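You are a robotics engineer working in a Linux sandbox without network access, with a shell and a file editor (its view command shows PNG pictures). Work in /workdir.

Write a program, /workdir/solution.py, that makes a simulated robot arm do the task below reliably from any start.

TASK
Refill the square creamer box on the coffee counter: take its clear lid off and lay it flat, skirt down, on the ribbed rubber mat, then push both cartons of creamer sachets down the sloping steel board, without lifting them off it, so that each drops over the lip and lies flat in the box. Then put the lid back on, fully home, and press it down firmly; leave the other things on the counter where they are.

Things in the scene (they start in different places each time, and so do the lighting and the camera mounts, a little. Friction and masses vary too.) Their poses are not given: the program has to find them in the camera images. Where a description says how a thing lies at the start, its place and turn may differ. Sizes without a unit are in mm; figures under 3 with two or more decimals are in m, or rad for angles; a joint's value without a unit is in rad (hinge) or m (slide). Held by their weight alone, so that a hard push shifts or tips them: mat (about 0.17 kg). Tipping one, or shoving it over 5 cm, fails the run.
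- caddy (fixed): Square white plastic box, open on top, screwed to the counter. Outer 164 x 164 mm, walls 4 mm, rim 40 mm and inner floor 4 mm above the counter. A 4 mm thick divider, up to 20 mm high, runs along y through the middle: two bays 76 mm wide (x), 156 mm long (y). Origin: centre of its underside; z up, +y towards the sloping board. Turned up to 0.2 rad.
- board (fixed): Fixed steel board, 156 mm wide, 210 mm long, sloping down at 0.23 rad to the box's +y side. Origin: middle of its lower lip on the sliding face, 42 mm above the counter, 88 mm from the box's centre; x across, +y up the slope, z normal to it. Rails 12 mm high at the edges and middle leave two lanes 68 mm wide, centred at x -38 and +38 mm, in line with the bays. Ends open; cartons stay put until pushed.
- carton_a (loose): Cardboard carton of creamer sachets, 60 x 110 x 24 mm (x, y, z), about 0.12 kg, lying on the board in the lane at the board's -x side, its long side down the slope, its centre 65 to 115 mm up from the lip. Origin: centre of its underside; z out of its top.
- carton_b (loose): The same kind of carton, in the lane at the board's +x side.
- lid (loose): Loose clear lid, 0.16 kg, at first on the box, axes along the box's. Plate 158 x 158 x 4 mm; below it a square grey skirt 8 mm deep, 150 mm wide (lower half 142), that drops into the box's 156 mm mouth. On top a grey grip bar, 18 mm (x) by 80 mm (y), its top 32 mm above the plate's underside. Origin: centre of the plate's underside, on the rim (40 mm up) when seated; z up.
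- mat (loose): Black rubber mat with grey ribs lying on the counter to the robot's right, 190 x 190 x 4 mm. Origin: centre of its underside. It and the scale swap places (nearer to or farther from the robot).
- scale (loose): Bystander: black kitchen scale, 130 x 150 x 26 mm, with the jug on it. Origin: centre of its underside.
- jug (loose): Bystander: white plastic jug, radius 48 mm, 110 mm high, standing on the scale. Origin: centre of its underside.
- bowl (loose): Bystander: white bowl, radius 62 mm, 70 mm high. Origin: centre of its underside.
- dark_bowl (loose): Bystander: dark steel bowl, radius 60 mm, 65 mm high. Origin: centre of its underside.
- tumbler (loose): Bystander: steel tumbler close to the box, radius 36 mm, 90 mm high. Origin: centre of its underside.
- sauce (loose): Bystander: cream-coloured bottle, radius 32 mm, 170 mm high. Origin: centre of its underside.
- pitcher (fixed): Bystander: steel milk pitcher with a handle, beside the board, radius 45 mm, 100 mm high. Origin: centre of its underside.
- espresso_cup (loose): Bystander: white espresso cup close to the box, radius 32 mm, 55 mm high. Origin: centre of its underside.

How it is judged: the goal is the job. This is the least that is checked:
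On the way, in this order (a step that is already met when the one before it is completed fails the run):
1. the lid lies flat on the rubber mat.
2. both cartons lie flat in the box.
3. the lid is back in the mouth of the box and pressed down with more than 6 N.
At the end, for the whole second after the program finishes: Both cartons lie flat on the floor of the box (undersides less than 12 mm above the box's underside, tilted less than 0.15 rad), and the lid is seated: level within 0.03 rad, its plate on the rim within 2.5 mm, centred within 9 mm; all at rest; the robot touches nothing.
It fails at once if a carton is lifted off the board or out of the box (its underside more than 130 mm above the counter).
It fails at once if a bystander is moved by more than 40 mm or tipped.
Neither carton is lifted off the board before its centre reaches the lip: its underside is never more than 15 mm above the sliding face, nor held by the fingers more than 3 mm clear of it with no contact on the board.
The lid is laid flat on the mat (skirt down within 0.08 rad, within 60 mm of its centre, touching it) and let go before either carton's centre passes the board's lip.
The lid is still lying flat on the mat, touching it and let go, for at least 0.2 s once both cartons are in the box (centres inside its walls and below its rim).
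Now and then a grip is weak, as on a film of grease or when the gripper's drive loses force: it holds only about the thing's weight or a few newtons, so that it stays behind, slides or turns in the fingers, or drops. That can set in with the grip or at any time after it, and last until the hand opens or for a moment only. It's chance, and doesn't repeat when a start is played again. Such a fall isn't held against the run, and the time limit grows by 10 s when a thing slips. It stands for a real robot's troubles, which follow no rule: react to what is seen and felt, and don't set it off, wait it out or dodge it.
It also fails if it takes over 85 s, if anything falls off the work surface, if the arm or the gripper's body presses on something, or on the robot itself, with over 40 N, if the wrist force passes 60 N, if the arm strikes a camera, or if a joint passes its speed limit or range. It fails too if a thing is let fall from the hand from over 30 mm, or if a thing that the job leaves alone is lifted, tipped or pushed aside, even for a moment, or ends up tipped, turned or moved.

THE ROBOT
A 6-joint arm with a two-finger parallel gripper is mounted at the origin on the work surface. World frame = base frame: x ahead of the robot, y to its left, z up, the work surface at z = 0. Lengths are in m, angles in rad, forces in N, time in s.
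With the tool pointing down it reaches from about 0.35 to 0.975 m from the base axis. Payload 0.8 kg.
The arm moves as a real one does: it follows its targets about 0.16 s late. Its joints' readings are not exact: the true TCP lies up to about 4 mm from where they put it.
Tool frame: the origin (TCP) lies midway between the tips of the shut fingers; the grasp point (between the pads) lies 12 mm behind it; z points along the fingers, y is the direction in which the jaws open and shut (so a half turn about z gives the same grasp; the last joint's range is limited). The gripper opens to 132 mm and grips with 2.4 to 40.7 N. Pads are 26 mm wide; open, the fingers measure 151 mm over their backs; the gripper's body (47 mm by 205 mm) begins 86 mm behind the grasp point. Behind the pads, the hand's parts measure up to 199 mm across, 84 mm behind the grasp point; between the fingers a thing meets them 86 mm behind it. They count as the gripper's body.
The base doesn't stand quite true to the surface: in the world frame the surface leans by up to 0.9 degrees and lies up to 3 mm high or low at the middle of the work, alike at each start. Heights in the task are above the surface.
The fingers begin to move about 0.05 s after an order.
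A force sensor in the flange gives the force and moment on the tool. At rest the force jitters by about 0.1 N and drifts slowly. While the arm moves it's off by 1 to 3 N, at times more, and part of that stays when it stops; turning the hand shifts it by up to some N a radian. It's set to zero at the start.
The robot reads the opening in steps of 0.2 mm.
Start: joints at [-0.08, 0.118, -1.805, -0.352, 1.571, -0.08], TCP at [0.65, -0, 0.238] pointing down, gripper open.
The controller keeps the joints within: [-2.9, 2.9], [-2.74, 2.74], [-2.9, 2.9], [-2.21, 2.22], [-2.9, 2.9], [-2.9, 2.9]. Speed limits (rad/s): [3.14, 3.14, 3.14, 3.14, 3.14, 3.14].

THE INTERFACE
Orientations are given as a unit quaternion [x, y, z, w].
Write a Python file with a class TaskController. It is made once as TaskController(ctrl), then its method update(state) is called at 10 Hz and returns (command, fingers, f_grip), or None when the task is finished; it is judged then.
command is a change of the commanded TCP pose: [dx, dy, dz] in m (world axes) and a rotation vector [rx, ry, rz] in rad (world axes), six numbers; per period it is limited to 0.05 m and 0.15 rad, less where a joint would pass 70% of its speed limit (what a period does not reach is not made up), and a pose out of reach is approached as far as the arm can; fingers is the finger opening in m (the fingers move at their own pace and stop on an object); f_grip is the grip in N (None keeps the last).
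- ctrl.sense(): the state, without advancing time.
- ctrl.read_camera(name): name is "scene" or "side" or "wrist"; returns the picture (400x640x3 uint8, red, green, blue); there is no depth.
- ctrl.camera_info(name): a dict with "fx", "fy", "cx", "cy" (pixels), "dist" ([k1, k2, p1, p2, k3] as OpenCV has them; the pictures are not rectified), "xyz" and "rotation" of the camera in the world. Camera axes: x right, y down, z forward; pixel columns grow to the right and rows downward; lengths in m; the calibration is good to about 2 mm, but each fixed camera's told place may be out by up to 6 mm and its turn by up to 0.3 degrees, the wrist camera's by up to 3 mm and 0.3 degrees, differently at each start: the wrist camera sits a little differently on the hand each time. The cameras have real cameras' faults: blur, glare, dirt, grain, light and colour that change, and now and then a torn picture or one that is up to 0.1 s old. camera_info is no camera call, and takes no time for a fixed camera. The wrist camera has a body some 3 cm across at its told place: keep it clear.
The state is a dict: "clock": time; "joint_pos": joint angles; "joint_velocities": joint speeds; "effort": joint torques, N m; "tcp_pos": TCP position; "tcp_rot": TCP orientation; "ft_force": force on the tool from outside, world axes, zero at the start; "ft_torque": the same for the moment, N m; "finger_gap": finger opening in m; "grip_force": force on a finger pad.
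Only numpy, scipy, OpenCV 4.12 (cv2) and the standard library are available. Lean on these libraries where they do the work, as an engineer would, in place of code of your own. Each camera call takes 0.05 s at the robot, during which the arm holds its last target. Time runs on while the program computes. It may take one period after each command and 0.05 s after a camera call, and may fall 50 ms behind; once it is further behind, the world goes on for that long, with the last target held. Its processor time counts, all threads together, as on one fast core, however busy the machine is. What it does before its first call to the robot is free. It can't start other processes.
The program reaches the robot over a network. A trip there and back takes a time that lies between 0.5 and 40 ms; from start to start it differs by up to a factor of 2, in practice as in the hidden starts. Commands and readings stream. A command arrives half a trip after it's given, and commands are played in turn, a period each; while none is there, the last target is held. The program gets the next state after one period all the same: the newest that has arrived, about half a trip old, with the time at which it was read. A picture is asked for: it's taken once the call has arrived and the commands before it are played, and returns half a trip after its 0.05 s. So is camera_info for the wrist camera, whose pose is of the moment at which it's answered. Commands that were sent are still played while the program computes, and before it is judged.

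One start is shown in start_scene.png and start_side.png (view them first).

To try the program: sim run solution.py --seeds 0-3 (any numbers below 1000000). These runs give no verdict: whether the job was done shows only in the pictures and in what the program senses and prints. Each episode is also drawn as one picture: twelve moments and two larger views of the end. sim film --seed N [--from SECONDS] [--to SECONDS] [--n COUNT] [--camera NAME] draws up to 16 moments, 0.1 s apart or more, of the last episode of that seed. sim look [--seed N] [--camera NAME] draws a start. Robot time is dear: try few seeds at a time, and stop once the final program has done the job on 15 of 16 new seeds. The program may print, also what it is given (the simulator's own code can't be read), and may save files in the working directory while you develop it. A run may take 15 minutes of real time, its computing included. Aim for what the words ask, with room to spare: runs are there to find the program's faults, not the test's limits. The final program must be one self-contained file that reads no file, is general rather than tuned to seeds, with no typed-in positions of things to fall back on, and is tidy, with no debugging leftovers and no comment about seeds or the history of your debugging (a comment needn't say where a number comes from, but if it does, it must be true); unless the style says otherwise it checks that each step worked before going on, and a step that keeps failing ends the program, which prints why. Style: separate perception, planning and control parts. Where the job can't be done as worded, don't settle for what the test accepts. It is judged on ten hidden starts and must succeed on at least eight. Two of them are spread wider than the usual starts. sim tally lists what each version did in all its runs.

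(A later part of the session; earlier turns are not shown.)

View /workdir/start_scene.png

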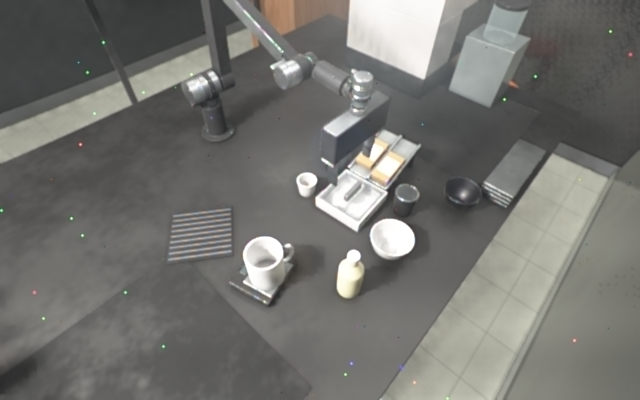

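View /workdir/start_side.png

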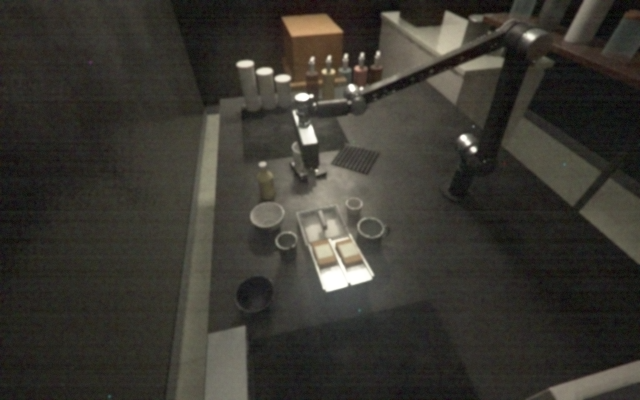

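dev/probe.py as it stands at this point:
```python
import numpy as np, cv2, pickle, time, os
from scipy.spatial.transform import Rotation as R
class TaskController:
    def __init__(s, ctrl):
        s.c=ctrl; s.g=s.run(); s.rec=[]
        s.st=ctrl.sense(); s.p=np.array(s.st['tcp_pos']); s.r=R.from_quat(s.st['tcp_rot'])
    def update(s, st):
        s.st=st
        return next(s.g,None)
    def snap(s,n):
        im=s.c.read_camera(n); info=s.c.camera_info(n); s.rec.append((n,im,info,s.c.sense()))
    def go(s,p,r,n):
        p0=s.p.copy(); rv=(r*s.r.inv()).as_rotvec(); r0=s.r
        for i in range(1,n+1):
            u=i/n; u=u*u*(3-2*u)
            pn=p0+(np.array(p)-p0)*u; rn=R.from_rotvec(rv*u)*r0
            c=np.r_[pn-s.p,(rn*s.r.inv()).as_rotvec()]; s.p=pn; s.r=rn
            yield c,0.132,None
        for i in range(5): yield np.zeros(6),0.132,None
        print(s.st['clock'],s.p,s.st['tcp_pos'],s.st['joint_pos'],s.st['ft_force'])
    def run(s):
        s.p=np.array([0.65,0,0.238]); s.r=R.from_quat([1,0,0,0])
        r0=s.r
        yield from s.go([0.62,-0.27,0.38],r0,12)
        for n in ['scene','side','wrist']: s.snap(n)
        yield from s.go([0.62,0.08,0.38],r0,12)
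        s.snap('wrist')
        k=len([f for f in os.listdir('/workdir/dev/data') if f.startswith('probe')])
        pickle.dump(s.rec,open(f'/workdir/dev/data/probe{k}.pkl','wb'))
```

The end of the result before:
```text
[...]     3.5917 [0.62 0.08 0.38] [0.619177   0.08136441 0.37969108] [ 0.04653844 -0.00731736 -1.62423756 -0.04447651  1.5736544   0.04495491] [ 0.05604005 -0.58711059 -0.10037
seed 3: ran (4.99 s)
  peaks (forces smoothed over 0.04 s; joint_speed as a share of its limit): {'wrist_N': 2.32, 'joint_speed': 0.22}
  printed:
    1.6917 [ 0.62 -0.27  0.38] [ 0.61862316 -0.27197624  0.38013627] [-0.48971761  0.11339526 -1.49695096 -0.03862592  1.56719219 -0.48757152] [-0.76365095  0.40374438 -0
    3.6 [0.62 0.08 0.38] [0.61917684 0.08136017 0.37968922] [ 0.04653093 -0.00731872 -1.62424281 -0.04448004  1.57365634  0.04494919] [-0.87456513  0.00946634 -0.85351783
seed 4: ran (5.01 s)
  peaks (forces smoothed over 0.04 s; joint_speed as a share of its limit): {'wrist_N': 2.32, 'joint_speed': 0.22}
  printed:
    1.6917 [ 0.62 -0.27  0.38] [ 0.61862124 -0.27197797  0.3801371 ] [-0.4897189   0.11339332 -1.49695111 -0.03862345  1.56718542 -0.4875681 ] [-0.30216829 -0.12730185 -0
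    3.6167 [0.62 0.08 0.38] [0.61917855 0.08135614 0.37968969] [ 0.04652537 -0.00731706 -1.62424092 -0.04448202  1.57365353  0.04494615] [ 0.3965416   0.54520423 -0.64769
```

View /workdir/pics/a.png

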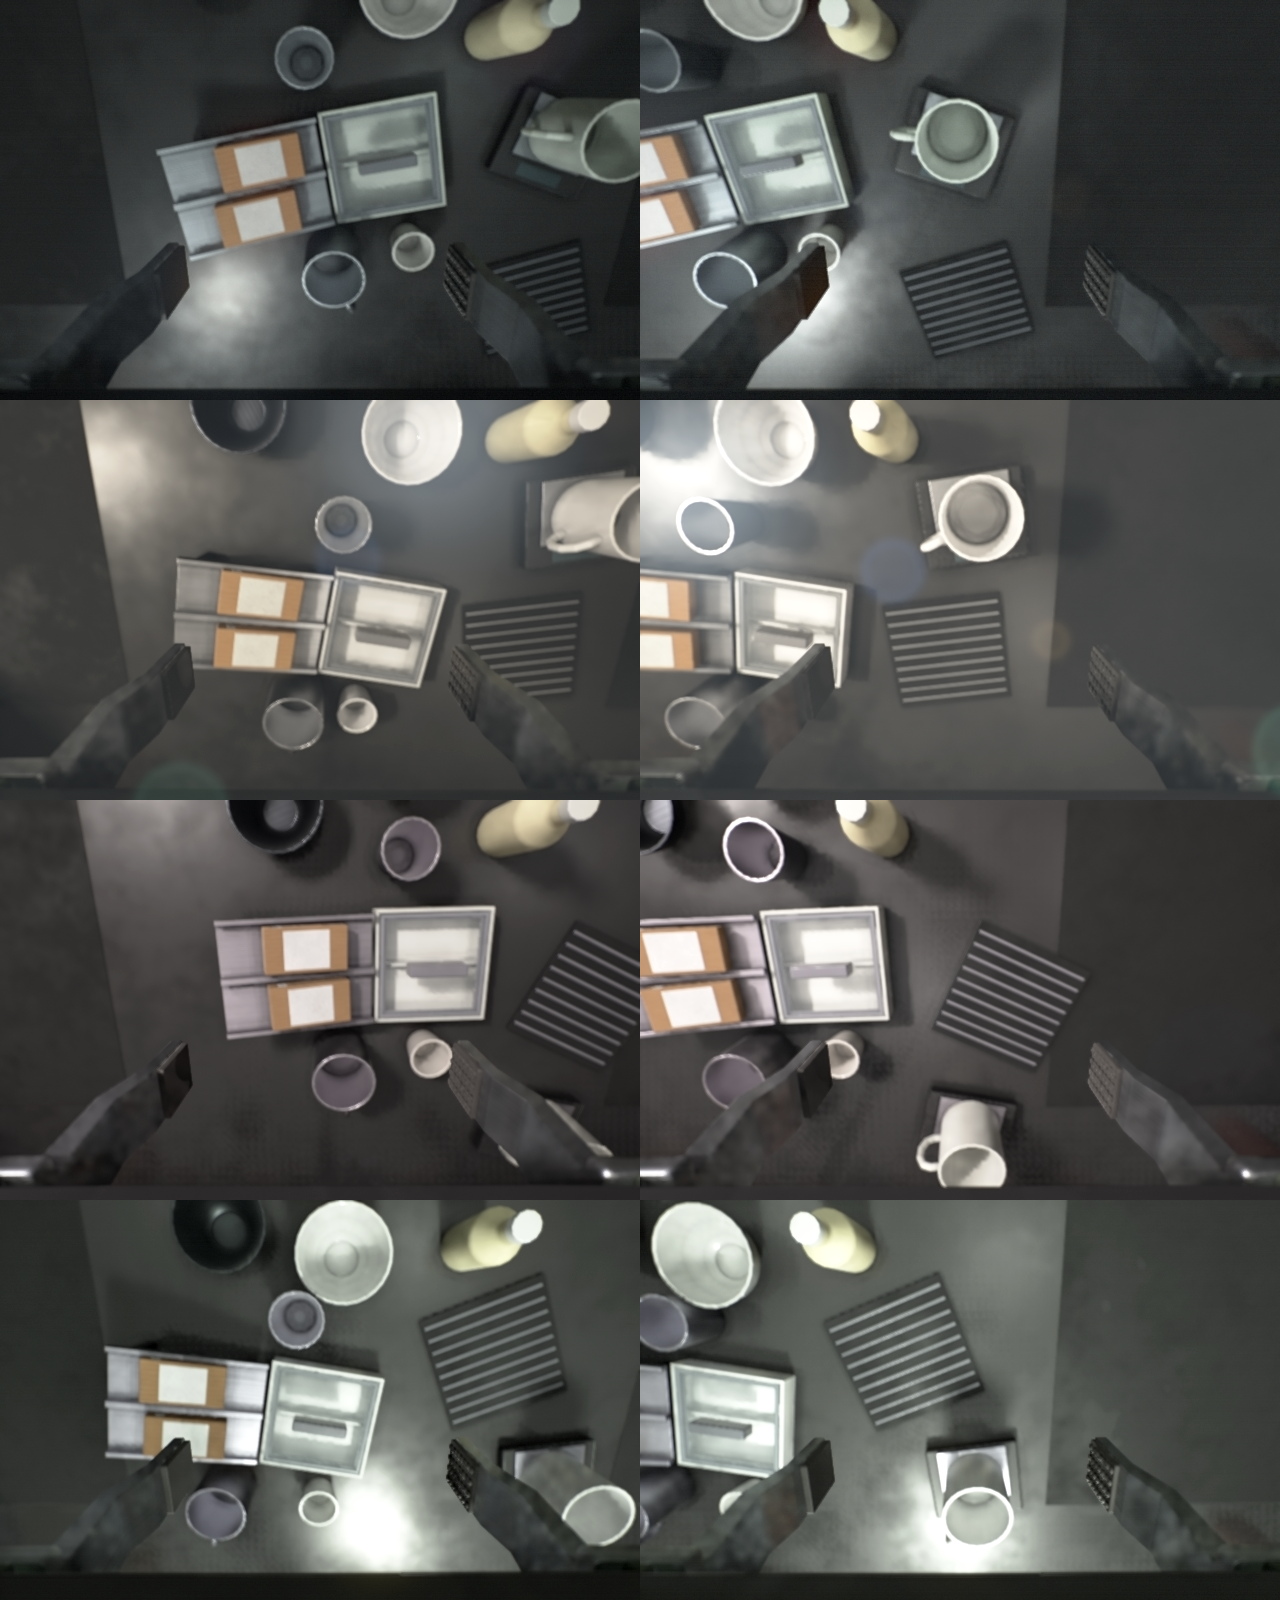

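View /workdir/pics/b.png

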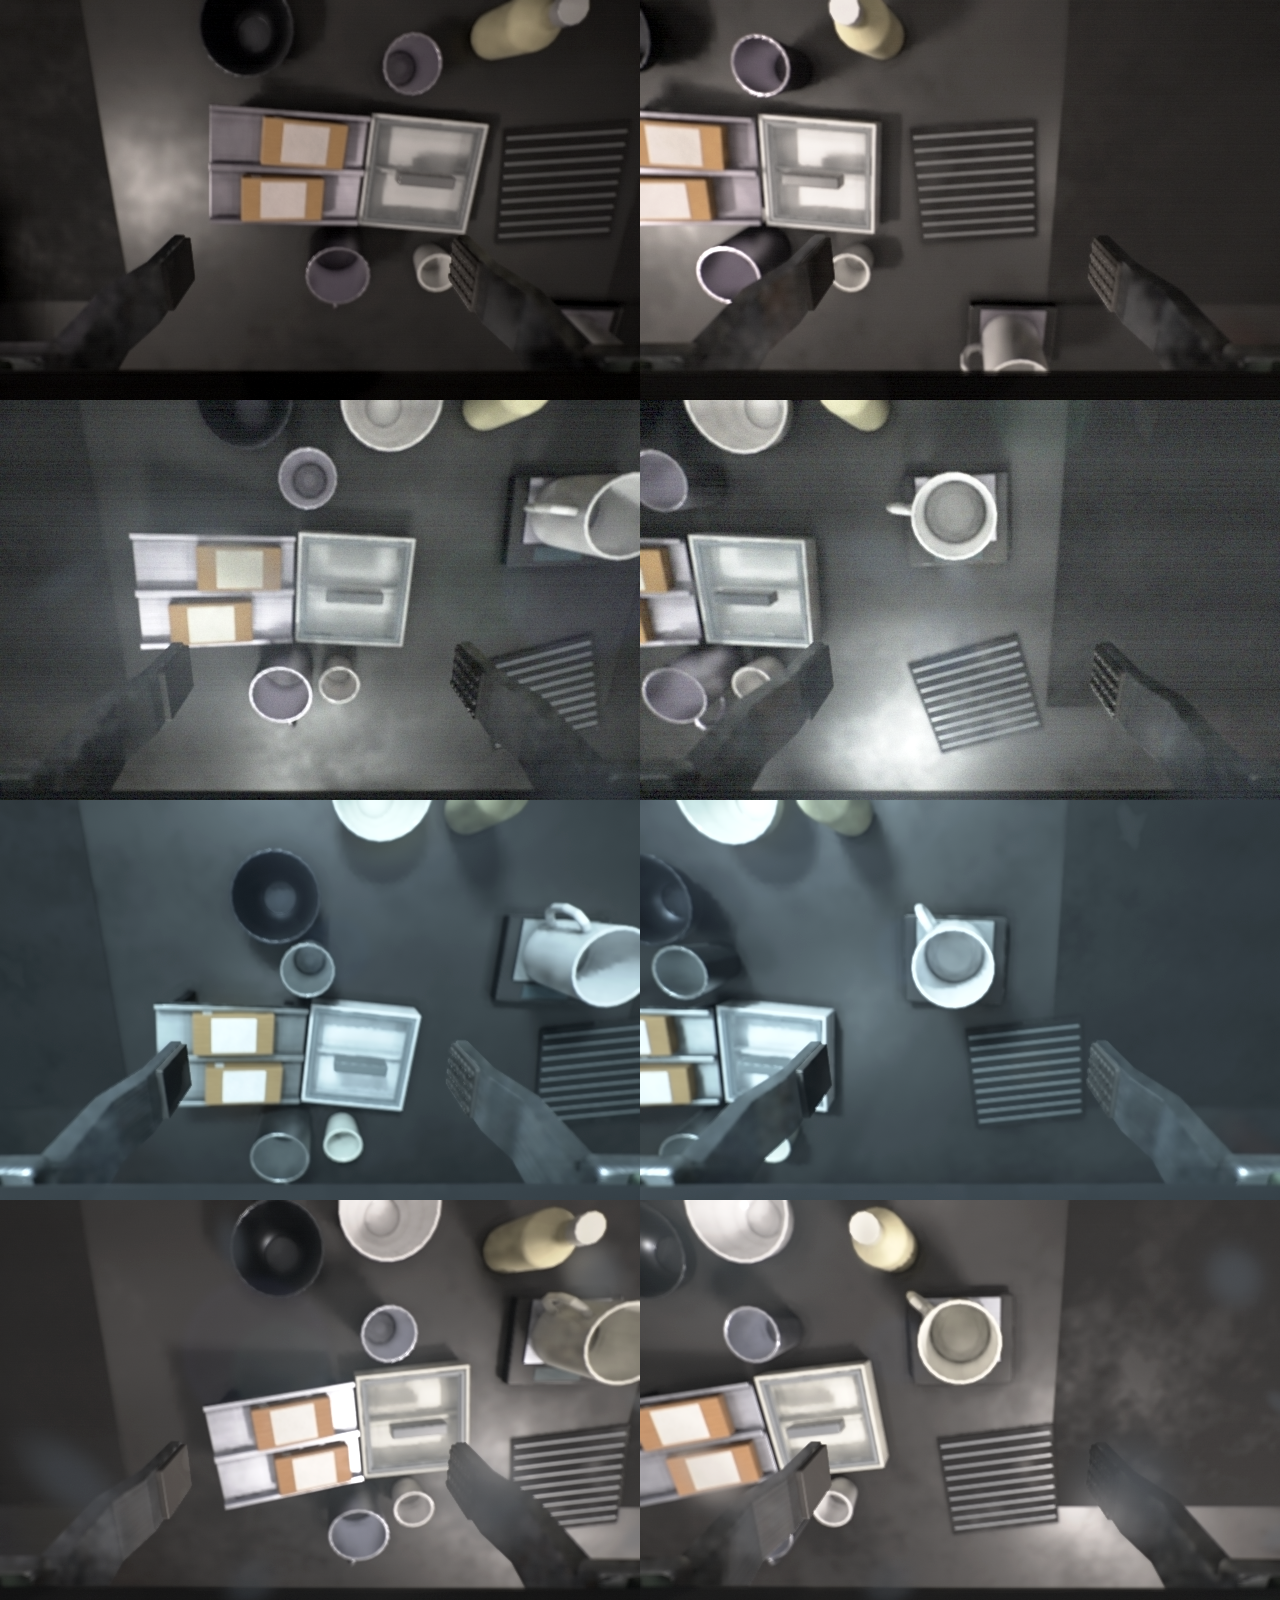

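```bash
cd /workdir; cat > dev/o.py <<'E'
import pickle,cv2,numpy as np
from scipy.spatial.transform import Rotation as R
def proj(info,P):
    c=(P-info['xyz'])@R.from_quat(info['rotation']).as_matrix()
    K=np.array([[info['fx'],0,info['cx']],[0,info['fy'],info['cy']],[0,0,1]])
    return cv2.projectPoints(c.reshape(-1,3),np.zeros(3),np.zeros(3),K,info['dist'])[0].reshape(P.shape[:-1]+(2,))
def ortho(r,c,z,half,res):
    g=np.arange(-half,half,res); X,Y=np.meshgrid(c[0]+g,c[1]+g,indexing='ij')
    uv=proj(r[2],np.dstack([X,Y,X*0+z])).astype('f4')
    return cv2.remap(r[1],uv,None,cv2.INTER_CUBIC)[...,::-1]
L=lambda k:pickle.load(open(f'dev/data/probe{k}.pkl','rb'))
a=ortho(L(5)[2],(0.56,-0.27),0.004,0.15,0.0005)
b=ortho(L(0)[7],(0.48,0.06),0.04,0.15,0.0005)
ims=[]
for k in (2,5):
    r=L(k)[2]; im=r[1][...,::-1].copy(); st=r[3]; Rt=R.from_quat(st['tcp_rot']); h=st['finger_gap']/2
    for s in (1,-1):
        P=np.array([[x,s*(h+y),z] for x in(-.013,.013) for y,z in((0,0),(.0095,0),(0,-.03),(.0095,-.03),(.01,-.096),(.034,-.096))])
        for p in proj(r[2],Rt.apply(P)+st['tcp_pos']): cv2.circle(im,tuple(int(v) for v in p),2,(0,0,255),-1)
    for p in proj(r[2],Rt.apply([[.0235,y,-.098] for y in np.linspace(-.1,.1,9)])+st['tcp_pos']): cv2.circle(im,tuple(int(v) for v in p),2,(0,255,0),-1)
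    ims.append(im)
top=np.zeros((600,1280,3),'u1'); top[:,:600]=cv2.convertScaleAbs(a[:600,:600],alpha=2.5); top[:,600:1200]=b[:600,:600]
cv2.imwrite('pics/t.png',np.vstack([top,np.hstack(ims)]))
E
python3 dev/o.py
```

View /workdir/pics/t.png

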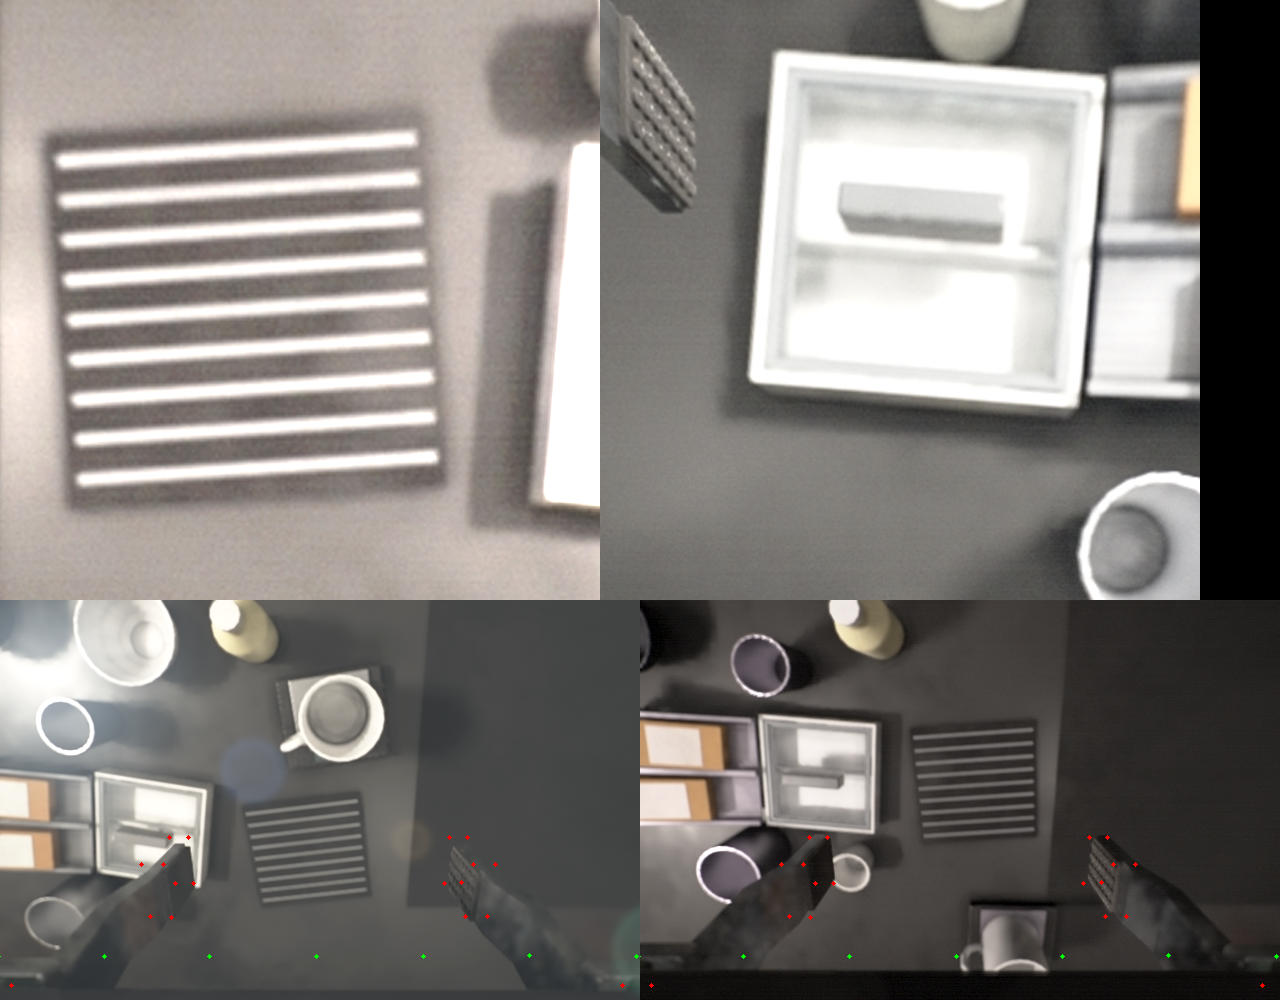

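```bash
cd /workdir; cat > dev/p1.py <<'E'
"""Refill the creamer box: lid to the mat, push both cartons in, lid back on and press."""
from dataclasses import dataclass

import cv2
import numpy as np
from scipy.spatial.transform import Rotation

cv2.setNumThreads(1)

# ----------------------------------------------------------------------------------------------
# Geometry (m, rad)
# ----------------------------------------------------------------------------------------------
UP = np.array([0.0, 0.0, 1.0])

BOX_HALF, BOX_RIM, BOX_FLOOR, BAY_X = 0.082, 0.040, 0.004, 0.040
BOARD_LIP, BOARD_SLOPE, BOARD_LENGTH, BOARD_HALF = (0.0, 0.088, 0.042), 0.23, 0.210, 0.078
RAIL_HEIGHT, LANE_X = 0.012, 0.038
CARTON_HALF_X, CARTON_HALF_Y, CARTON_HEIGHT = 0.030, 0.055, 0.024
LID_HALF, LID_PLATE, SKIRT_HALF, SKIRT_DEPTH = 0.079, 0.004, 0.075, 0.008
BAR_HALF_X, BAR_HALF_Y, BAR_TOP = 0.009, 0.040, 0.032
MAT_HALF, MAT_TOP = 0.095, 0.004
RIB_COUNT, RIB_PITCH, RIB_HALF_WIDTH, RIB_HALF_LENGTH = 9, 0.020, 0.003, 0.090
PAD_HALF_WIDTH = 0.013


@dataclass(frozen=True)
class Pose:
    """A rigid transform."""
    pos: np.ndarray
    rot: Rotation

    @staticmethod
    def flat(x, y, z, yaw=0.0):
        return Pose(np.array([x, y, z], float), Rotation.from_rotvec(yaw * UP))

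    def __mul__(self, other):
        return Pose(self.apply(other.pos), self.rot * other.rot)

    def inv(self):
        return Pose(-self.rot.inv().apply(self.pos), self.rot.inv())

    def apply(self, points):
        return np.asarray(points, float) @ self.rot.as_matrix().T + self.pos

    def shifted(self, offset):
        return Pose(self.pos + offset, self.rot)

    def at_height(self, z):
        return Pose(np.array([*self.pos[:2], z]), self.rot)

    @property
    def yaw(self):
        x_axis = self.rot.as_matrix()[:, 0]
        return float(np.arctan2(x_axis[1], x_axis[0]))

    @property
    def tilt(self):
        return float(np.arccos(np.clip(self.rot.as_matrix()[2, 2], -1.0, 1.0)))


BOARD_IN_BOX = Pose(np.array(BOARD_LIP), Rotation.from_rotvec([BOARD_SLOPE, 0.0, 0.0]))


class Failure(Exception):
    """A step that cannot be completed; the message says why."""


# ----------------------------------------------------------------------------------------------
# Perception: known outlines are searched in rectified wrist pictures, then fitted to the edges
# ----------------------------------------------------------------------------------------------
class View:
    """One wrist picture with its calibration and a mask of what the hand hides."""

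    def __init__(self, image, info, hand, gap):
        self.hand = hand
        self.camera = Pose(np.array(info["xyz"]), Rotation.from_quat(info["rotation"]))
        self.to_camera = self.camera.inv()
        self.focal = np.array([info["fx"], info["fy"]])
        self.centre = np.array([info["cx"], info["cy"]])
        self.dist = np.array(info["dist"])
        self.rgb = cv2.GaussianBlur(image.astype(np.float32), (0, 0), 0.9)
        self.tone = np.log(self.rgb.mean(axis=2) + 20.0)
        self.clear = self._clear_of_hand(gap)

    def project(self, points):
        """Pixels of world points. Written out, as cv2.projectPoints also computes a large Jacobian."""
        local = self.to_camera.apply(points)
        x, y = (local[..., i] / np.maximum(local[..., 2], 1e-3) for i in (0, 1))
        k1, k2, p1, p2, k3 = self.dist
        r2 = np.minimum(x * x + y * y, 1.5)
        radial = 1 + r2 * (k1 + r2 * (k2 + r2 * k3))
        u = x * radial + 2 * p1 * x * y + p2 * (r2 + 2 * x * x)
        v = y * radial + 2 * p2 * x * y + p1 * (r2 + 2 * y * y)
        return np.stack([u, v], axis=-1) * self.focal + self.centre

    def _clear_of_hand(self, gap):
        mask = np.zeros(self.tone.shape, np.float32)
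        mask[3:-3, 3:-3] = 1.0
        finger = [(-0.004, 0.004), (0.014, 0.004), (-0.004, -0.032), (0.008, -0.1), (0.042, -0.1)]
        parts = [[(x, side * (gap / 2 + y), z) for x in (-0.017, 0.017) for y, z in finger]
                 for side in (-1, 1)]
        parts.append([(x, y, -0.098) for x in (0.024, 0.0) for y in (-0.11, 0.11)])
        for part in parts:
            hull = cv2.convexHull(self.project(self.hand.apply(part)).astype(np.int32))
            cv2.fillConvexPoly(mask, hull, 0.0)
        return mask

    @staticmethod
    def sample(layer, pixels):
        return cv2.remap(layer, pixels.astype(np.float32), None, cv2.INTER_LINEAR)


class Outline:
    """Points on a thing's edges, in its own frame, with the direction towards the brighter side."""

    def __init__(self, points, tangents, brighter):
        self.points, self.tangents, self.brighter = (np.array(a, float) for a in (points, tangents, brighter))

    @staticmethod
    def line(start, end, brighter, spacing=0.006):
        start, end = np.array(start, float), np.array(end, float)
        length = np.linalg.norm(end - start)
        count = max(2, int(length / spacing))
        points = start + np.outer((np.arange(count) + 0.5) / count, end - start)
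        return Outline(points, [(end - start) / length] * count, [brighter] * count)

    @staticmethod
    def rectangle(half_x, half_y, z, bright_inside=True, spacing=0.006):
        sign = -1.0 if bright_inside else 1.0
        sides = []
        for s in (-1, 1):
            sides.append(Outline.line((s * half_x, -half_y, z), (s * half_x, half_y, z), (sign * s, 0, 0), spacing))
            sides.append(Outline.line((-half_x, s * half_y, z), (half_x, s * half_y, z), (0, sign * s, 0), spacing))
        return Outline.join(sides)

    @staticmethod
    def circle(radius, z, bright_inside=True):
        angle = np.linspace(0, 2 * np.pi, 60, endpoint=False)
        outward = np.stack([np.cos(angle), np.sin(angle), 0 * angle], axis=1)
        return Outline(radius * outward + z * UP, np.cross(UP, outward), -outward if bright_inside else outward)

    @staticmethod
    def join(parts):
        return Outline(*(np.vstack([getattr(p, name) for p in parts]) for name in ("points", "tangents", "brighter")))

    def placed(self, pose):
        return Outline(pose.apply(self.points), pose.rot.apply(self.tangents), pose.rot.apply(self.brighter))


def search(views, outline, z, centre, reach, yaws, keep=1, cell=0.002):
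    """Best (score, pose) matches of a level outline, its origin at height z, within reach of centre."""
    plane = z + outline.points[:, 2].mean()
    radius = int(np.linalg.norm(outline.points[:, :2], axis=1).max() / cell) + 2
    span = int(reach / cell)
    axis = np.arange(-span - radius, span + radius + 1) * cell
    grid = np.stack(np.broadcast_arrays(centre[0] + axis, centre[1] + axis[:, None], plane), axis=-1)
    field, seen = np.zeros(grid.shape[:2] + (2,), np.float32), np.zeros(grid.shape[:2], np.float32)
    for view in views:
        pixels = view.project(grid)
        tone, clear = view.sample(view.tone, pixels), view.sample(view.clear, pixels)
        clear = cv2.erode(clear, np.ones((3, 3)))
        slope = np.dstack(np.gradient(tone)[::-1]) * (0.002 / cell)
        field += slope * (clear / (np.linalg.norm(slope, axis=2) + 0.04))[..., None]
        seen += clear
    field /= np.maximum(seen, 1.0)[..., None]

    best = np.full((2 * span + 1,) * 2, -1.0, np.float32)
    best_yaw = np.zeros_like(best)
    for yaw in yaws:
        turned = outline.placed(Pose.flat(0, 0, 0, yaw))
        template = np.zeros((2 * radius + 1, 2 * radius + 1, 2), np.float32)
        cols, rows = (np.rint(turned.points[:, :2] / cell).astype(int) + radius).T
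        np.add.at(template, (rows, cols), turned.brighter[:, :2] / len(rows))
        score = cv2.matchTemplate(field, template, cv2.TM_CCORR)
        best_yaw[score > best] = yaw
        best = np.maximum(best, score)

    matches = []
    for _ in range(keep):
        _, score, _, (col, row) = cv2.minMaxLoc(best)
        matches.append((score, Pose.flat(centre[0] + (col - span) * cell, centre[1] + (row - span) * cell,
                                         z, best_yaw[row, col])))
        cv2.circle(best, (col, row), int(0.012 / cell), -1.0, -1)
    return matches


def edge_offsets(view, outline, window):
    """For each outline point (world frame): pixel, picture normal, offset to the nearest fitting edge, weight."""
    pixels = view.project(outline.points)
    along = view.project(outline.points + 1e-3 * outline.tangents) - pixels
    along /= np.linalg.norm(along, axis=1, keepdims=True) + 1e-9
    normals = along[:, ::-1] * (-1, 1)
    towards = view.project(outline.points + 1e-3 * outline.brighter) - pixels
    normals *= np.sign(np.sum(normals * towards, axis=1, keepdims=True))

    steps = np.arange(-window - 1.0, window + 1.01, 0.5)
    rays = pixels[:, None] + steps[:, None] * normals[:, None]
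    profile = np.mean([view.sample(view.tone, rays + k * along[:, None]) for k in (-2, 0, 2)], axis=0)
    visible = view.sample(view.clear, rays).min(axis=1) > 0.99
    rise = profile[:, 2:] - profile[:, :-2]
    left, middle, right = rise[:, :-2], rise[:, 1:-1], rise[:, 2:]
    steps = steps[2:-2]
    merit = np.where((middle >= left) & (middle > right) & (middle > 0), middle, 0.0)
    pick = np.arange(len(pixels)), np.argmax(merit * np.exp(-(steps / window) ** 2), axis=1)
    bend = np.minimum(left[pick] - 2 * middle[pick] + right[pick], -1e-6)
    offsets = steps[pick[1]] + 0.5 * np.clip(0.5 * (left[pick] - right[pick]) / bend, -0.5, 0.5)
    weights = visible * merit[pick] ** 2 / (merit[pick] ** 2 + 0.012 ** 2)
    return pixels, normals, offsets, weights, visible


def refine(views, outline, pose, leeway, windows=(6, 4, 3, 2)):
    """Fit an outline to the pictures' edges; returns the share of it that is borne out, and the pose.

    leeway is how far the pose may be from the given one: x, y, z and the turns about these, in its own frame.
    """
    leeway = np.array(leeway, float)

    def moved(change):
        return pose * Pose(change[:3], Rotation.from_rotvec(change[3:]))

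    change = np.zeros(6)
    for window in windows:
        current = moved(change)
        placed = outline.placed(current)
        nudged = [moved(change + 1e-4 * unit).apply(outline.points) for unit in np.eye(6)]
        rows, misses, trust, shown = [], [], [], 0
        for view in views:
            pixels, normals, offsets, weights, visible = edge_offsets(view, placed, window)
            rows.append(np.sum((view.project(np.array(nudged)) - pixels) * normals, axis=2).T * leeway / 1e-4)
            misses.append(offsets)
            trust.append(weights)
            shown += visible.sum()
        rows, misses, trust = np.vstack(rows), np.concatenate(misses), np.concatenate(trust)
        scaled = np.divide(change, leeway, out=np.zeros(6), where=leeway > 0)
        step = np.zeros(6)
        for _ in range(5):
            weighted = rows.T * trust / (1 + ((misses - rows @ step) / (0.3 * window)) ** 2)
            step = np.linalg.solve(weighted @ rows + np.eye(6), weighted @ misses - scaled)
        change = change + step * leeway
    agreeing = np.sum(trust * (np.abs(misses - rows @ step) < 1.0))
    return agreeing / max(shown, 0.5 * len(outline.points)), moved(change)


RIM = Outline.rectangle(BOX_HALF, BOX_HALF, BOX_RIM, spacing=0.004)
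BOARD_EDGES = Outline.join(
    [Outline.line((s * BOARD_HALF, 0, RAIL_HEIGHT), (s * BOARD_HALF, BOARD_LENGTH, RAIL_HEIGHT), (-s, 0, 0))
     for s in (-1, 1)]
    + [Outline.line((-BOARD_HALF, BOARD_LENGTH, 0), (BOARD_HALF, BOARD_LENGTH, 0), (0, -1, 0))]).placed(BOARD_IN_BOX)
RIBS = Outline.join(
    [Outline.rectangle(RIB_HALF_WIDTH, RIB_HALF_LENGTH, MAT_TOP).placed(Pose.flat(x, 0, 0))
     for x in (np.arange(RIB_COUNT) - RIB_COUNT // 2) * RIB_PITCH])


def find_box(views, centre, reach):
    """The box's pose; the board beside it tells it from other bright squares."""
    outline = Outline.join([RIM, BOARD_EDGES])
    fits = [refine(views, outline, pose, (0.01, 0.01, 0.004, 0, 0, 0.05), (4, 3, 2))
            for _, pose in search(views, RIM, 0.0, centre, reach, np.arange(-0.36, 0.37, 0.04), keep=5)]
    return max(fits, key=lambda fit: fit[0])


def find_mat(views, centre, reach):
    _, rough = search(views, RIBS, 0.0, centre, reach, np.arange(-1.57, 1.57, 0.06), cell=0.003)[0]
    _, pose = search(views, RIBS, 0.0, rough.pos, 0.05, rough.yaw + np.arange(-0.04, 0.05, 0.02))[0]
    return refine(views, RIBS, pose, (0.005, 0.005, 0.004, 0, 0, 0.03), (3, 2))
E
cat > dev/util.py <<'E'
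import pickle,cv2,numpy as np
from scipy.spatial.transform import Rotation
def mk(S,r):
    st=r[3]; return S.View(r[1],r[2],S.Pose(np.array(st['tcp_pos']),Rotation.from_quat(st['tcp_rot'])),st['finger_gap'])
def draw(im,v,o,pose,c=(0,0,255),k=1):
    for p in v.project(pose.apply(o.points)): cv2.circle(im,tuple(int(round((x+.5)*k-.5)) for x in p),1 if k>1 else 0,c,-1)
def tile(ims,n,f):
    ims=list(ims)
    while len(ims)%n: ims.append(ims[0]*0)
    cv2.imwrite(f,np.vstack([np.hstack(ims[i:i+n]) for i in range(0,len(ims),n)]))
def ps(p): return f"{np.round(p.pos*1000,1)} {np.round(p.rot.as_euler('xyz'),3)}"
E
cat > dev/t1.py <<'E'
import p1 as S,time
from util import *
ims=[]
for k in range(0,9):
    r=pickle.load(open(f'data/probe{k}.pkl','rb'))
    rm,rb=(r[5],r[6]) if k==0 else (r[2],r[3])
    vm,vb=mk(S,rm),mk(S,rb)
    t=time.process_time(); sb,b=S.find_box([vb],(0.55,0.05),0.22); t1=time.process_time(); sm,m=S.find_mat([vm],(0.52,-0.28),0.25); t2=time.process_time()
    print(k,round(sb,2),ps(b),round(sm,2),ps(m),round(t1-t,2),round(t2-t1,2),[round(s,2) for s,_ in S.search([vb],S.RIM,0,(0.55,0.05),0.22,np.arange(-0.36, 0.37, 0.04),keep=4)])
    im=rb[1][...,::-1].copy(); draw(im,vb,S.RIM,b); draw(im,vb,S.BOARD_EDGES,b); draw(im,vb,S.RIBS,m,(0,255,0)); ims.append(im)
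tile(ims,3,'../pics/t.png')
E
cd dev; python3 t1.py
```

View /workdir/pics/t.png

```text
0 0.87 [448.   74.    9.7] [ 0.     0.    -0.077] 0.96 [ 342.6 -327.7    2.6] [ 0.    0.   -0.14] 0.19 0.18 [0.83, 0.49, 0.46, 0.43]
1 0.83 [611.2  -8.8   8.2] [0.    0.    0.182] 0.55 [ 350.8 -287.4    1.6] [0.    0.    0.307] 0.12 0.18 [0.86, 0.56, 0.53, 0.52]
2 0.85 [502.2  -8.3   7. ] [ 0.     0.    -0.167] 0.94 [ 448.9 -251.8    1.5] [0.    0.    0.122] 0.11 0.17 [0.82, 0.61, 0.51, 0.5]
3 0.74 [602.1 -78.3   7. ] [0.   0.   0.03] 1.0 [ 537.8 -349.8    2.4] [ 0.     0.    -0.433] 0.12 0.18 [0.84, 0.69, 0.62, 0.57]
4 0.86 [517.7  82.3   5. ] [ 0.     0.    -0.166] 0.99 [ 607.3 -188.9   -0.8] [0.    0.    0.378] 0.11 0.18 [0.82, 0.52, 0.52, 0.5]
5 0.72 [588.6 -65.1   1.6] [ 0.     0.    -0.085] 0.93 [ 564.3 -296.5    1.2] [0.    0.    0.066] 0.11 0.18 [0.76, 0.61, 0.57, 0.55]
6 0.9 [565.3  34.1   7.9] [ 0.     0.    -0.049] 0.93 [ 3.636e+02 -3.017e+02 -2.000e-01] [0.    0.    0.293] 0.12 0.18 [0.81, 0.51, 0.51, 0.45]
7 0.89 [458.9  22.9  10.8] [ 0.     0.    -0.112] 0.8 [ 409.  -383.7    5.9] [0.    0.    0.114] 0.12 0.19 [0.75, 0.59, 0.51, 0.5]
8 0.77 [516.  -59.8   4.9] [0.    0.    0.112] 0.64 [ 394.8 -339.7    5. ] [0.    0.    0.132] 0.11 0.17 [0.61, 0.53, 0.48, 0.48]
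```

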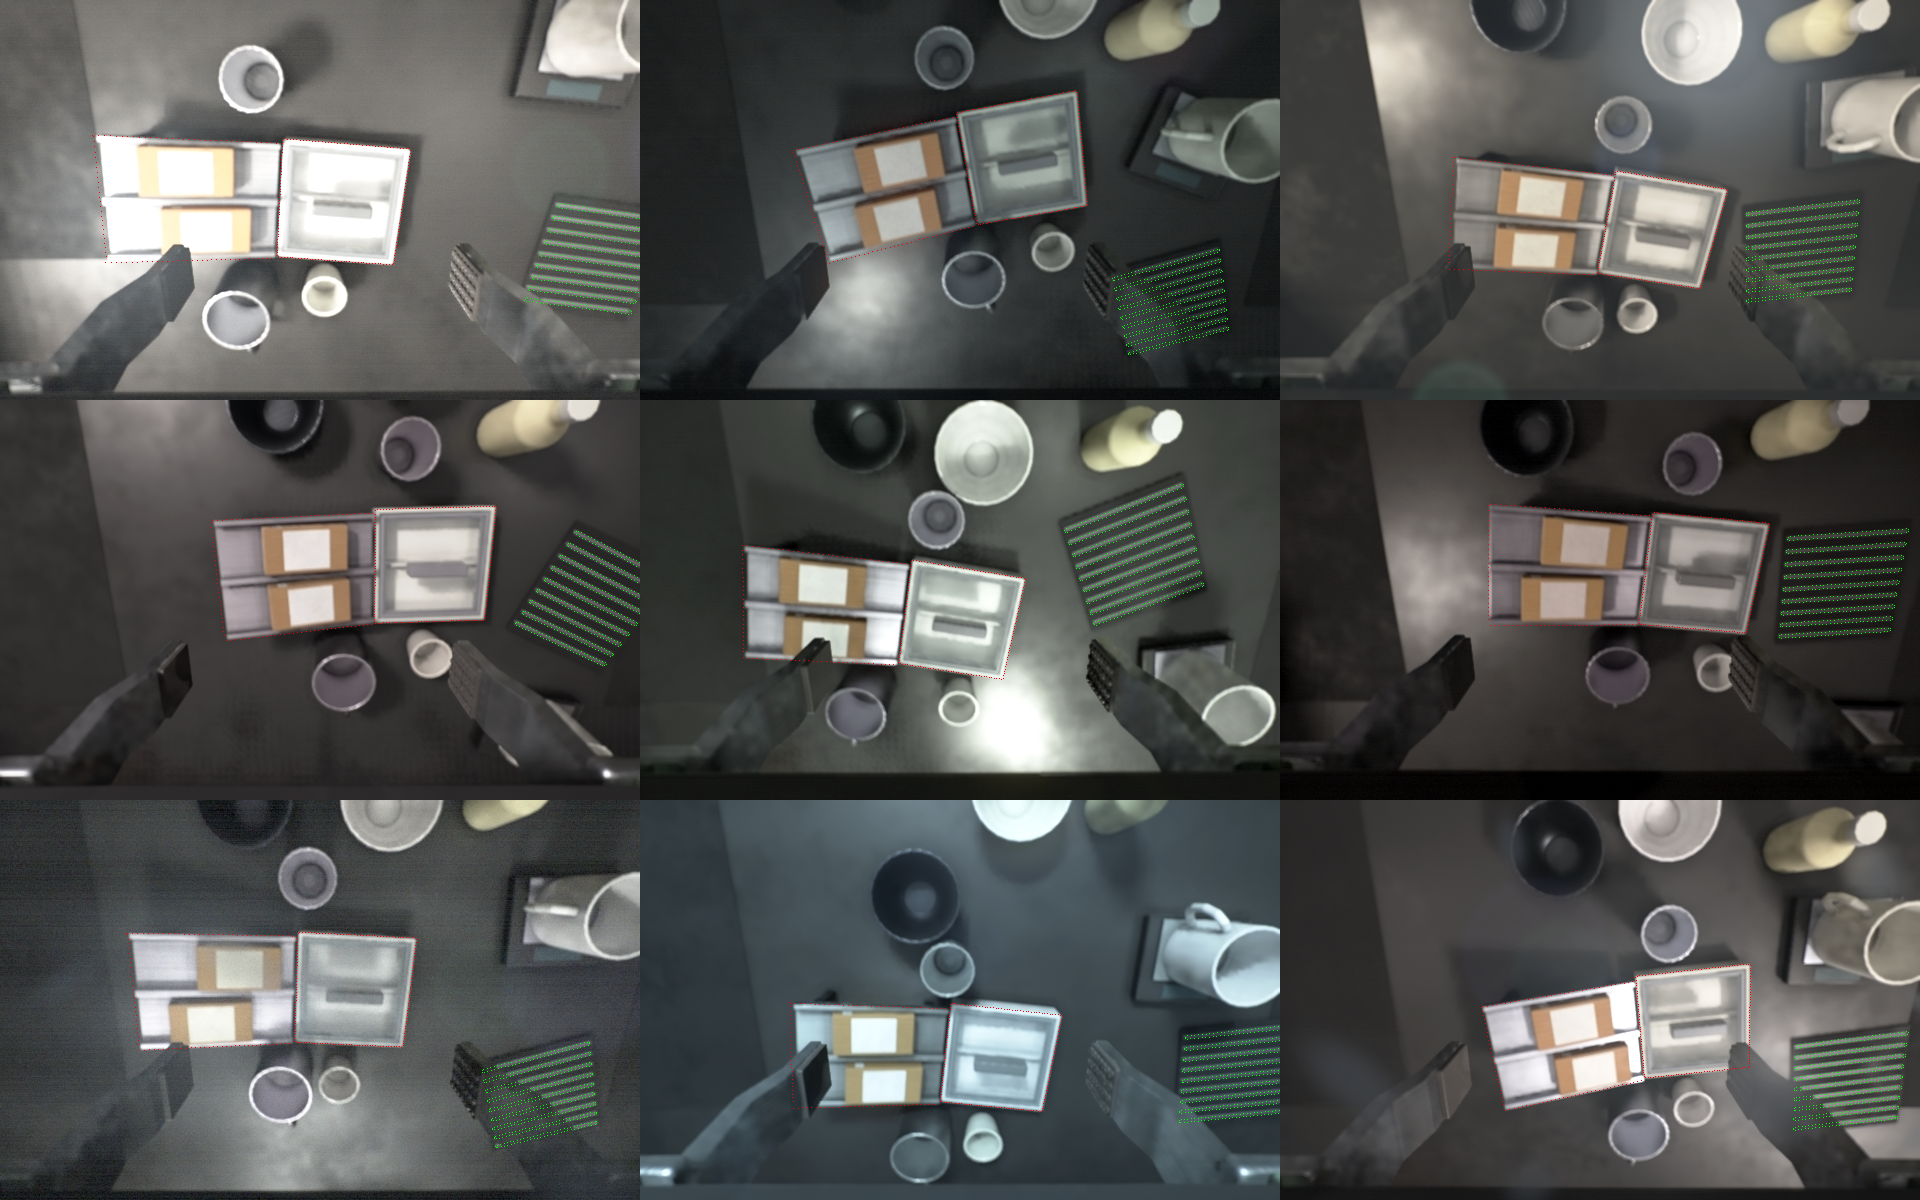

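```bash
cd /workdir/dev; python3 - <<'E'
s=open('p1.py').read()
s=s.replace("""        self.tone = np.log(self.rgb.mean(axis=2) + 20.0)
""","""        self.tone = self.rgb.mean(axis=2) + 20.0
""")
s=s.replace("slope = np.dstack(np.gradient(tone)[::-1])","slope = np.dstack(np.gradient(np.log(tone + 1.0))[::-1])")
s=s.replace("rise = profile[:, 2:] - profile[:, :-2]","rise = (profile[:, 2:] - profile[:, :-2]) / (profile.mean(axis=1, keepdims=True) + 1.0)")
open('p1.py','w').write(s)
E
python3 t1.py
cat > hook.py <<'E'

# ---- development recorder
import pickle as _pk, os as _os, time as _time
_Base=TaskController
class _Rec:
    def __init__(s,c): s.c=c; s.pics=[]; s.im=None
    def sense(s): return s.c.sense()
    def read_camera(s,n): s.im=s.c.read_camera(n); return s.im
    def camera_info(s,n):
        i=s.c.camera_info(n); s.pics.append((n,s.im,i,s.c.sense())); return i
class TaskController(_Base):
    def __init__(s,c):
        s._r=_Rec(c); s._log=[]; super().__init__(s._r)
    def _save(s):
        k=len([f for f in _os.listdir('/workdir/dev/data') if f.startswith('run')])
        _pk.dump((s._r.pics,s._log),open(f'/workdir/dev/data/run{k}.pkl','wb')); print('saved run',k)
    def update(s,st):
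        try: out=super().update(st)
        except Exception:
            s._save(); raise
        s._log.append((st,out,s.arm.target.pos.copy()))
        if out is None or st['clock']>84.5 and not hasattr(s,'_sv'): s._sv=1; s._save()
        return out
E
cat > c1.py <<'E'

PERIOD=0.1
HAND_DOWN=Rotation.from_rotvec([np.pi,0,0])
ACROSS=Rotation.from_rotvec(-np.pi/2*UP)*HAND_DOWN
class Arm:
    def __init__(self,ctrl):
        self.ctrl=ctrl; self.state=ctrl.sense(); self.target=self.pose; self.opening=0.132; self.grip=25.0
    @property
    def pose(self): return Pose(np.array(self.state['tcp_pos']),Rotation.from_quat(self.state['tcp_rot']))
    @property
    def force(self): return np.array(self.state['ft_force'])
    def step(self,t):
        c=np.r_[t.pos-self.target.pos,(t.rot*self.target.rot.inv()).as_rotvec()]; self.target=t
        yield c,self.opening,self.grip
    def wait(self,s):
        for _ in range(round(s/PERIOD)): yield from self.step(self.target)
    def move(self,goal,speed=0.25):
        a=self.target; d=goal.pos-a.pos; rv=(goal.rot*a.rot.inv()).as_rotvec()
        T=max(np.linalg.norm(d)/speed,np.linalg.norm(rv)/0.9,np.sqrt(6*np.linalg.norm(d)/1.2),0.1); n=int(np.ceil(T/PERIOD))
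        for i in range(1,n+1):
            u=i/n; u=u*u*(3-2*u)
            yield from self.step(Pose(a.pos+u*d,Rotation.from_rotvec(u*rv)*a.rot))
    def look(self):
        im=self.ctrl.read_camera('wrist'); info=self.ctrl.camera_info('wrist'); self.state=self.ctrl.sense()
        return View(im,info,self.pose,self.state['finger_gap'])
    def touch(self,depth,thr=3.,v=0.012):
        yield from self.wait(0.3)
        f0=self.force[2]
        for _ in range(int(depth/v/PERIOD)):
            yield from self.step(self.target.shifted(-UP*v*PERIOD))
            if self.force[2]-f0>thr: break
        print('touch',self.state['clock'],self.pose.pos,self.target.pos,self.force[2]-f0)
        yield from self.wait(0.4)
        print(' held',self.pose.pos,self.target.pos,self.force[2]-f0)
        return self.pose.pos[2]
class TaskController:
    def __init__(self,ctrl):
        self.arm=Arm(ctrl); self.job=self.run()
    def update(self,st):
        self.arm.state=st
        return next(self.job,None)
    def run(self):
        a=self.arm
        yield from a.move(Pose(np.array([0.57,-0.28,0.38]),HAND_DOWN)); yield from a.wait(0.8)
        print(a.target.pos,a.pose.pos); a.target=a.pose
        s,mat=find_mat([a.look()],(0.5,-0.28),0.25)
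        yield from a.move(Pose(np.array([0.62,0.0,0.38]),HAND_DOWN)); yield from a.wait(0.5)
        s,box=find_box([a.look()],(0.55,0.0),0.22)
        H=lambda f,x,y,z:f*Pose(np.array([x,y,z]),ACROSS)
        yield from a.move(H(box,0,0.04,0.19)); yield from a.wait(0.6)
        s,b2=refine([a.look()],RIM,box,(.01,.01,.004,0,0,.05)); print(s,box.pos,b2.pos,box.yaw,b2.yaw); box=b2
        a.opening=0.06
        yield from a.move(H(box,0,0,0.056))
        a.look()
        z=yield from a.touch(0.025); box=box.at_height(z-0.044)
        yield from a.move(H(box,0,0,0.049)); a.opening=0.0; yield from a.wait(1.0); a.look()
        yield from a.move(H(box,0,0,0.06),0.04)
        yield from a.move(H(box,0,0,0.17)); yield from a.wait(0.4); a.look()
        m=Pose.flat(*mat.pos,box.yaw)
        mid=Pose.flat(*(m.pos+box.pos)/2,box.yaw)
        yield from a.move(H(mid,0,0,0.17)); yield from a.wait(0.4); a.look()
        yield from a.move(H(m,0,0,0.17)); yield from a.wait(0.4); a.look()
        yield from a.move(H(m,0,0,0.035)); yield from a.wait(0.4); a.look()
        zm=yield from a.touch(0.03)
        a.opening=0.132; yield from a.wait(0.6); a.look()
        yield from a.move(H(m,0,0.03,0.15)); yield from a.wait(0.4); a.look()
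        yield from a.move(H(m,0,0.03,0.3)); yield from a.wait(0.4); a.look()
        yield from a.move(H(box,0,0.14,0.26)); yield from a.wait(0.5); a.look()
        a.opening=0.02
        board=box*BOARD_IN_BOX
        for x in (-LANE_X,LANE_X):
            yield from a.move(H(board,x,0.195,0.06))
            yield from a.move(H(board,x,0.195,0.008),0.1)
            yield from a.move(H(board,x,0.013+0.0,0.008),0.05); a.look()
            p=box.apply((x,0.072,0.048))
            yield from a.move(Pose(p,a.target.rot),0.04); yield from a.wait(0.3); a.look()
            yield from a.move(a.target.shifted(UP*0.07))
        a.opening=0.132
        yield from a.move(H(box,0,0.04,0.19)); yield from a.wait(0.6); a.look()
        a.opening=0.06
        yield from a.move(H(m,0,0,0.17))
        yield from a.move(H(m,0,0,0.03))
        z=yield from a.touch(0.025)
        yield from a.move(a.target.at_height(z+0.005)); a.opening=0; yield from a.wait(1.0)
        yield from a.move(H(m,0,0,0.17))
        yield from a.move(H(box,0,0,0.17))
        yield from a.move(H(box,0,0,0.065)); yield from a.wait(0.4); a.look()
        yield from a.touch(0.03)
        a.opening=0.06; yield from a.wait(0.6)
        yield from a.touch(0.02,10)
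        a.opening=0.132
        yield from a.move(H(box,0,0.04,0.19)); yield from a.wait(0.6); a.look()
E
cat p1.py c1.py hook.py > v1.py; cd ..; sim run dev/v1.py --seeds 2
```

```text
0 0.9 [447.1  74.    6.8] [ 0.     0.    -0.078] 0.99 [ 341.8 -327.9    0.5] [ 0.    0.   -0.14] 0.22 0.17 [0.83, 0.49, 0.46, 0.43]
1 0.87 [610.1  -9.7   3. ] [0.   0.   0.18] 0.99 [ 3.504e+02 -2.871e+02 -1.000e-01] [0.    0.    0.305] 0.11 0.17 [0.86, 0.55, 0.53, 0.52]
2 0.88 [500.5  -9.1   2.2] [ 0.     0.    -0.167] 0.99 [ 4.481e+02 -2.516e+02 -4.000e-01] [0.    0.    0.121] 0.11 0.17 [0.82, 0.61, 0.51, 0.5]
3 0.79 [601.6 -79.5   2.1] [0.    0.    0.032] 1.0 [ 537.5 -349.9    1. ] [ 0.     0.    -0.433] 0.11 0.17 [0.84, 0.69, 0.62, 0.57]
4 0.9 [516.3  82.3   1.7] [ 0.     0.    -0.166] 0.99 [ 607.1 -188.7   -2.4] [0.    0.    0.378] 0.11 0.18 [0.81, 0.52, 0.52, 0.5]
5 0.92 [587.3 -64.8   0. ] [ 0.     0.    -0.087] 1.0 [ 563.9 -296.6   -1.1] [0.    0.    0.065] 0.11 0.17 [0.76, 0.61, 0.57, 0.55]
6 0.91 [564.1  33.8   4.1] [ 0.     0.    -0.049] 0.99 [ 363.6 -301.5   -0.4] [0.    0.    0.289] 0.11 0.18 [0.81, 0.51, 0.51, 0.45]
7 0.89 [457.1  22.4   6.2] [ 0.     0.    -0.111] 0.99 [ 407.5 -384.     3.4] [0.    0.    0.116] 0.11 0.18 [0.74, 0.59, 0.51, 0.5]
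8 0.87 [514.9 -60.4   2.2] [0.    0.    0.112] 0.99 [ 393.7 -339.8    2.1] [0.    0.    0.134] 0.11 0.17 [0.61, 0.53, 0.48, 0.48]
seed 2: ran (56.19 s, 0.36 s of it while the program computed)
  peaks (forces smoothed over 0.04 s; joint_speed as a share of its limit): {'wrist_N': 32.73, 'joint_speed': 0.43}
  printed:
    [ 0.57 -0.28  0.38] [ 0.57794601 -0.27849971  0.38977607]
    0.995410267899676 [ 0.50062409 -0.01077623  0.00318212] [ 4.99637413e-01 -5.18949331e-03 -8.79602155e-05] -0.1650823471607756 -0.16569770421991697
    touch 9.65 [ 0.50099511 -0.00492082  0.0421744 ] [ 0.49963741 -0.00518949  0.03911204] 4.710616618102016
     held [ 0.50287818 -0.00506813  0.04230432] [ 0.49963741 -0.00518949  0.03911204] 7.663334682017212
    touch 18.8417 [ 0.44911625 -0.25139245  0.01796027] [ 0.44791444 -0.25165516  0.01473272] 4.751907533199816
     held [ 0.45005755 -0.25203569  0.01786846] [ 0.44791444 -0.25165516  0.01473272] 12.80315144616811
    touch 44.1333 [ 0.44843209 -0.25103429  0.0155652 ] [ 0.44791444 -0.25165516  0.01333272] 3.763899607760935
     held [ 0.44934388 -0.25180188  0.01543304] [ 0.44791444 -0.25165516  0.01333272] 8.361150736712462
    touch 51.3083 [ 0.50200707 -0.0042577   0.04437443] [ 0.49963741 -0.00518949  0.04050432] 3.5116570163422605
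     held [ 0.50309342 -0.00445835  0.04426229] [ 0.49963741 -0.00518949  0.04050432] 11.332528058881673
    touch 52.9083 [ 0.50146293 -0.00179321  0.04191888] [ 0.49963741 -0.00518949  0.03690432] 12.956648250183257
     held [ 0.50148965 -0.00178862  0.04181973] [ 0.49963741 -0.00518949  0.03690432] 19.198389838403585
    saved run 0
seed 2 drawn, picture: /workdir/pics/film_10_2.png
1 run
```

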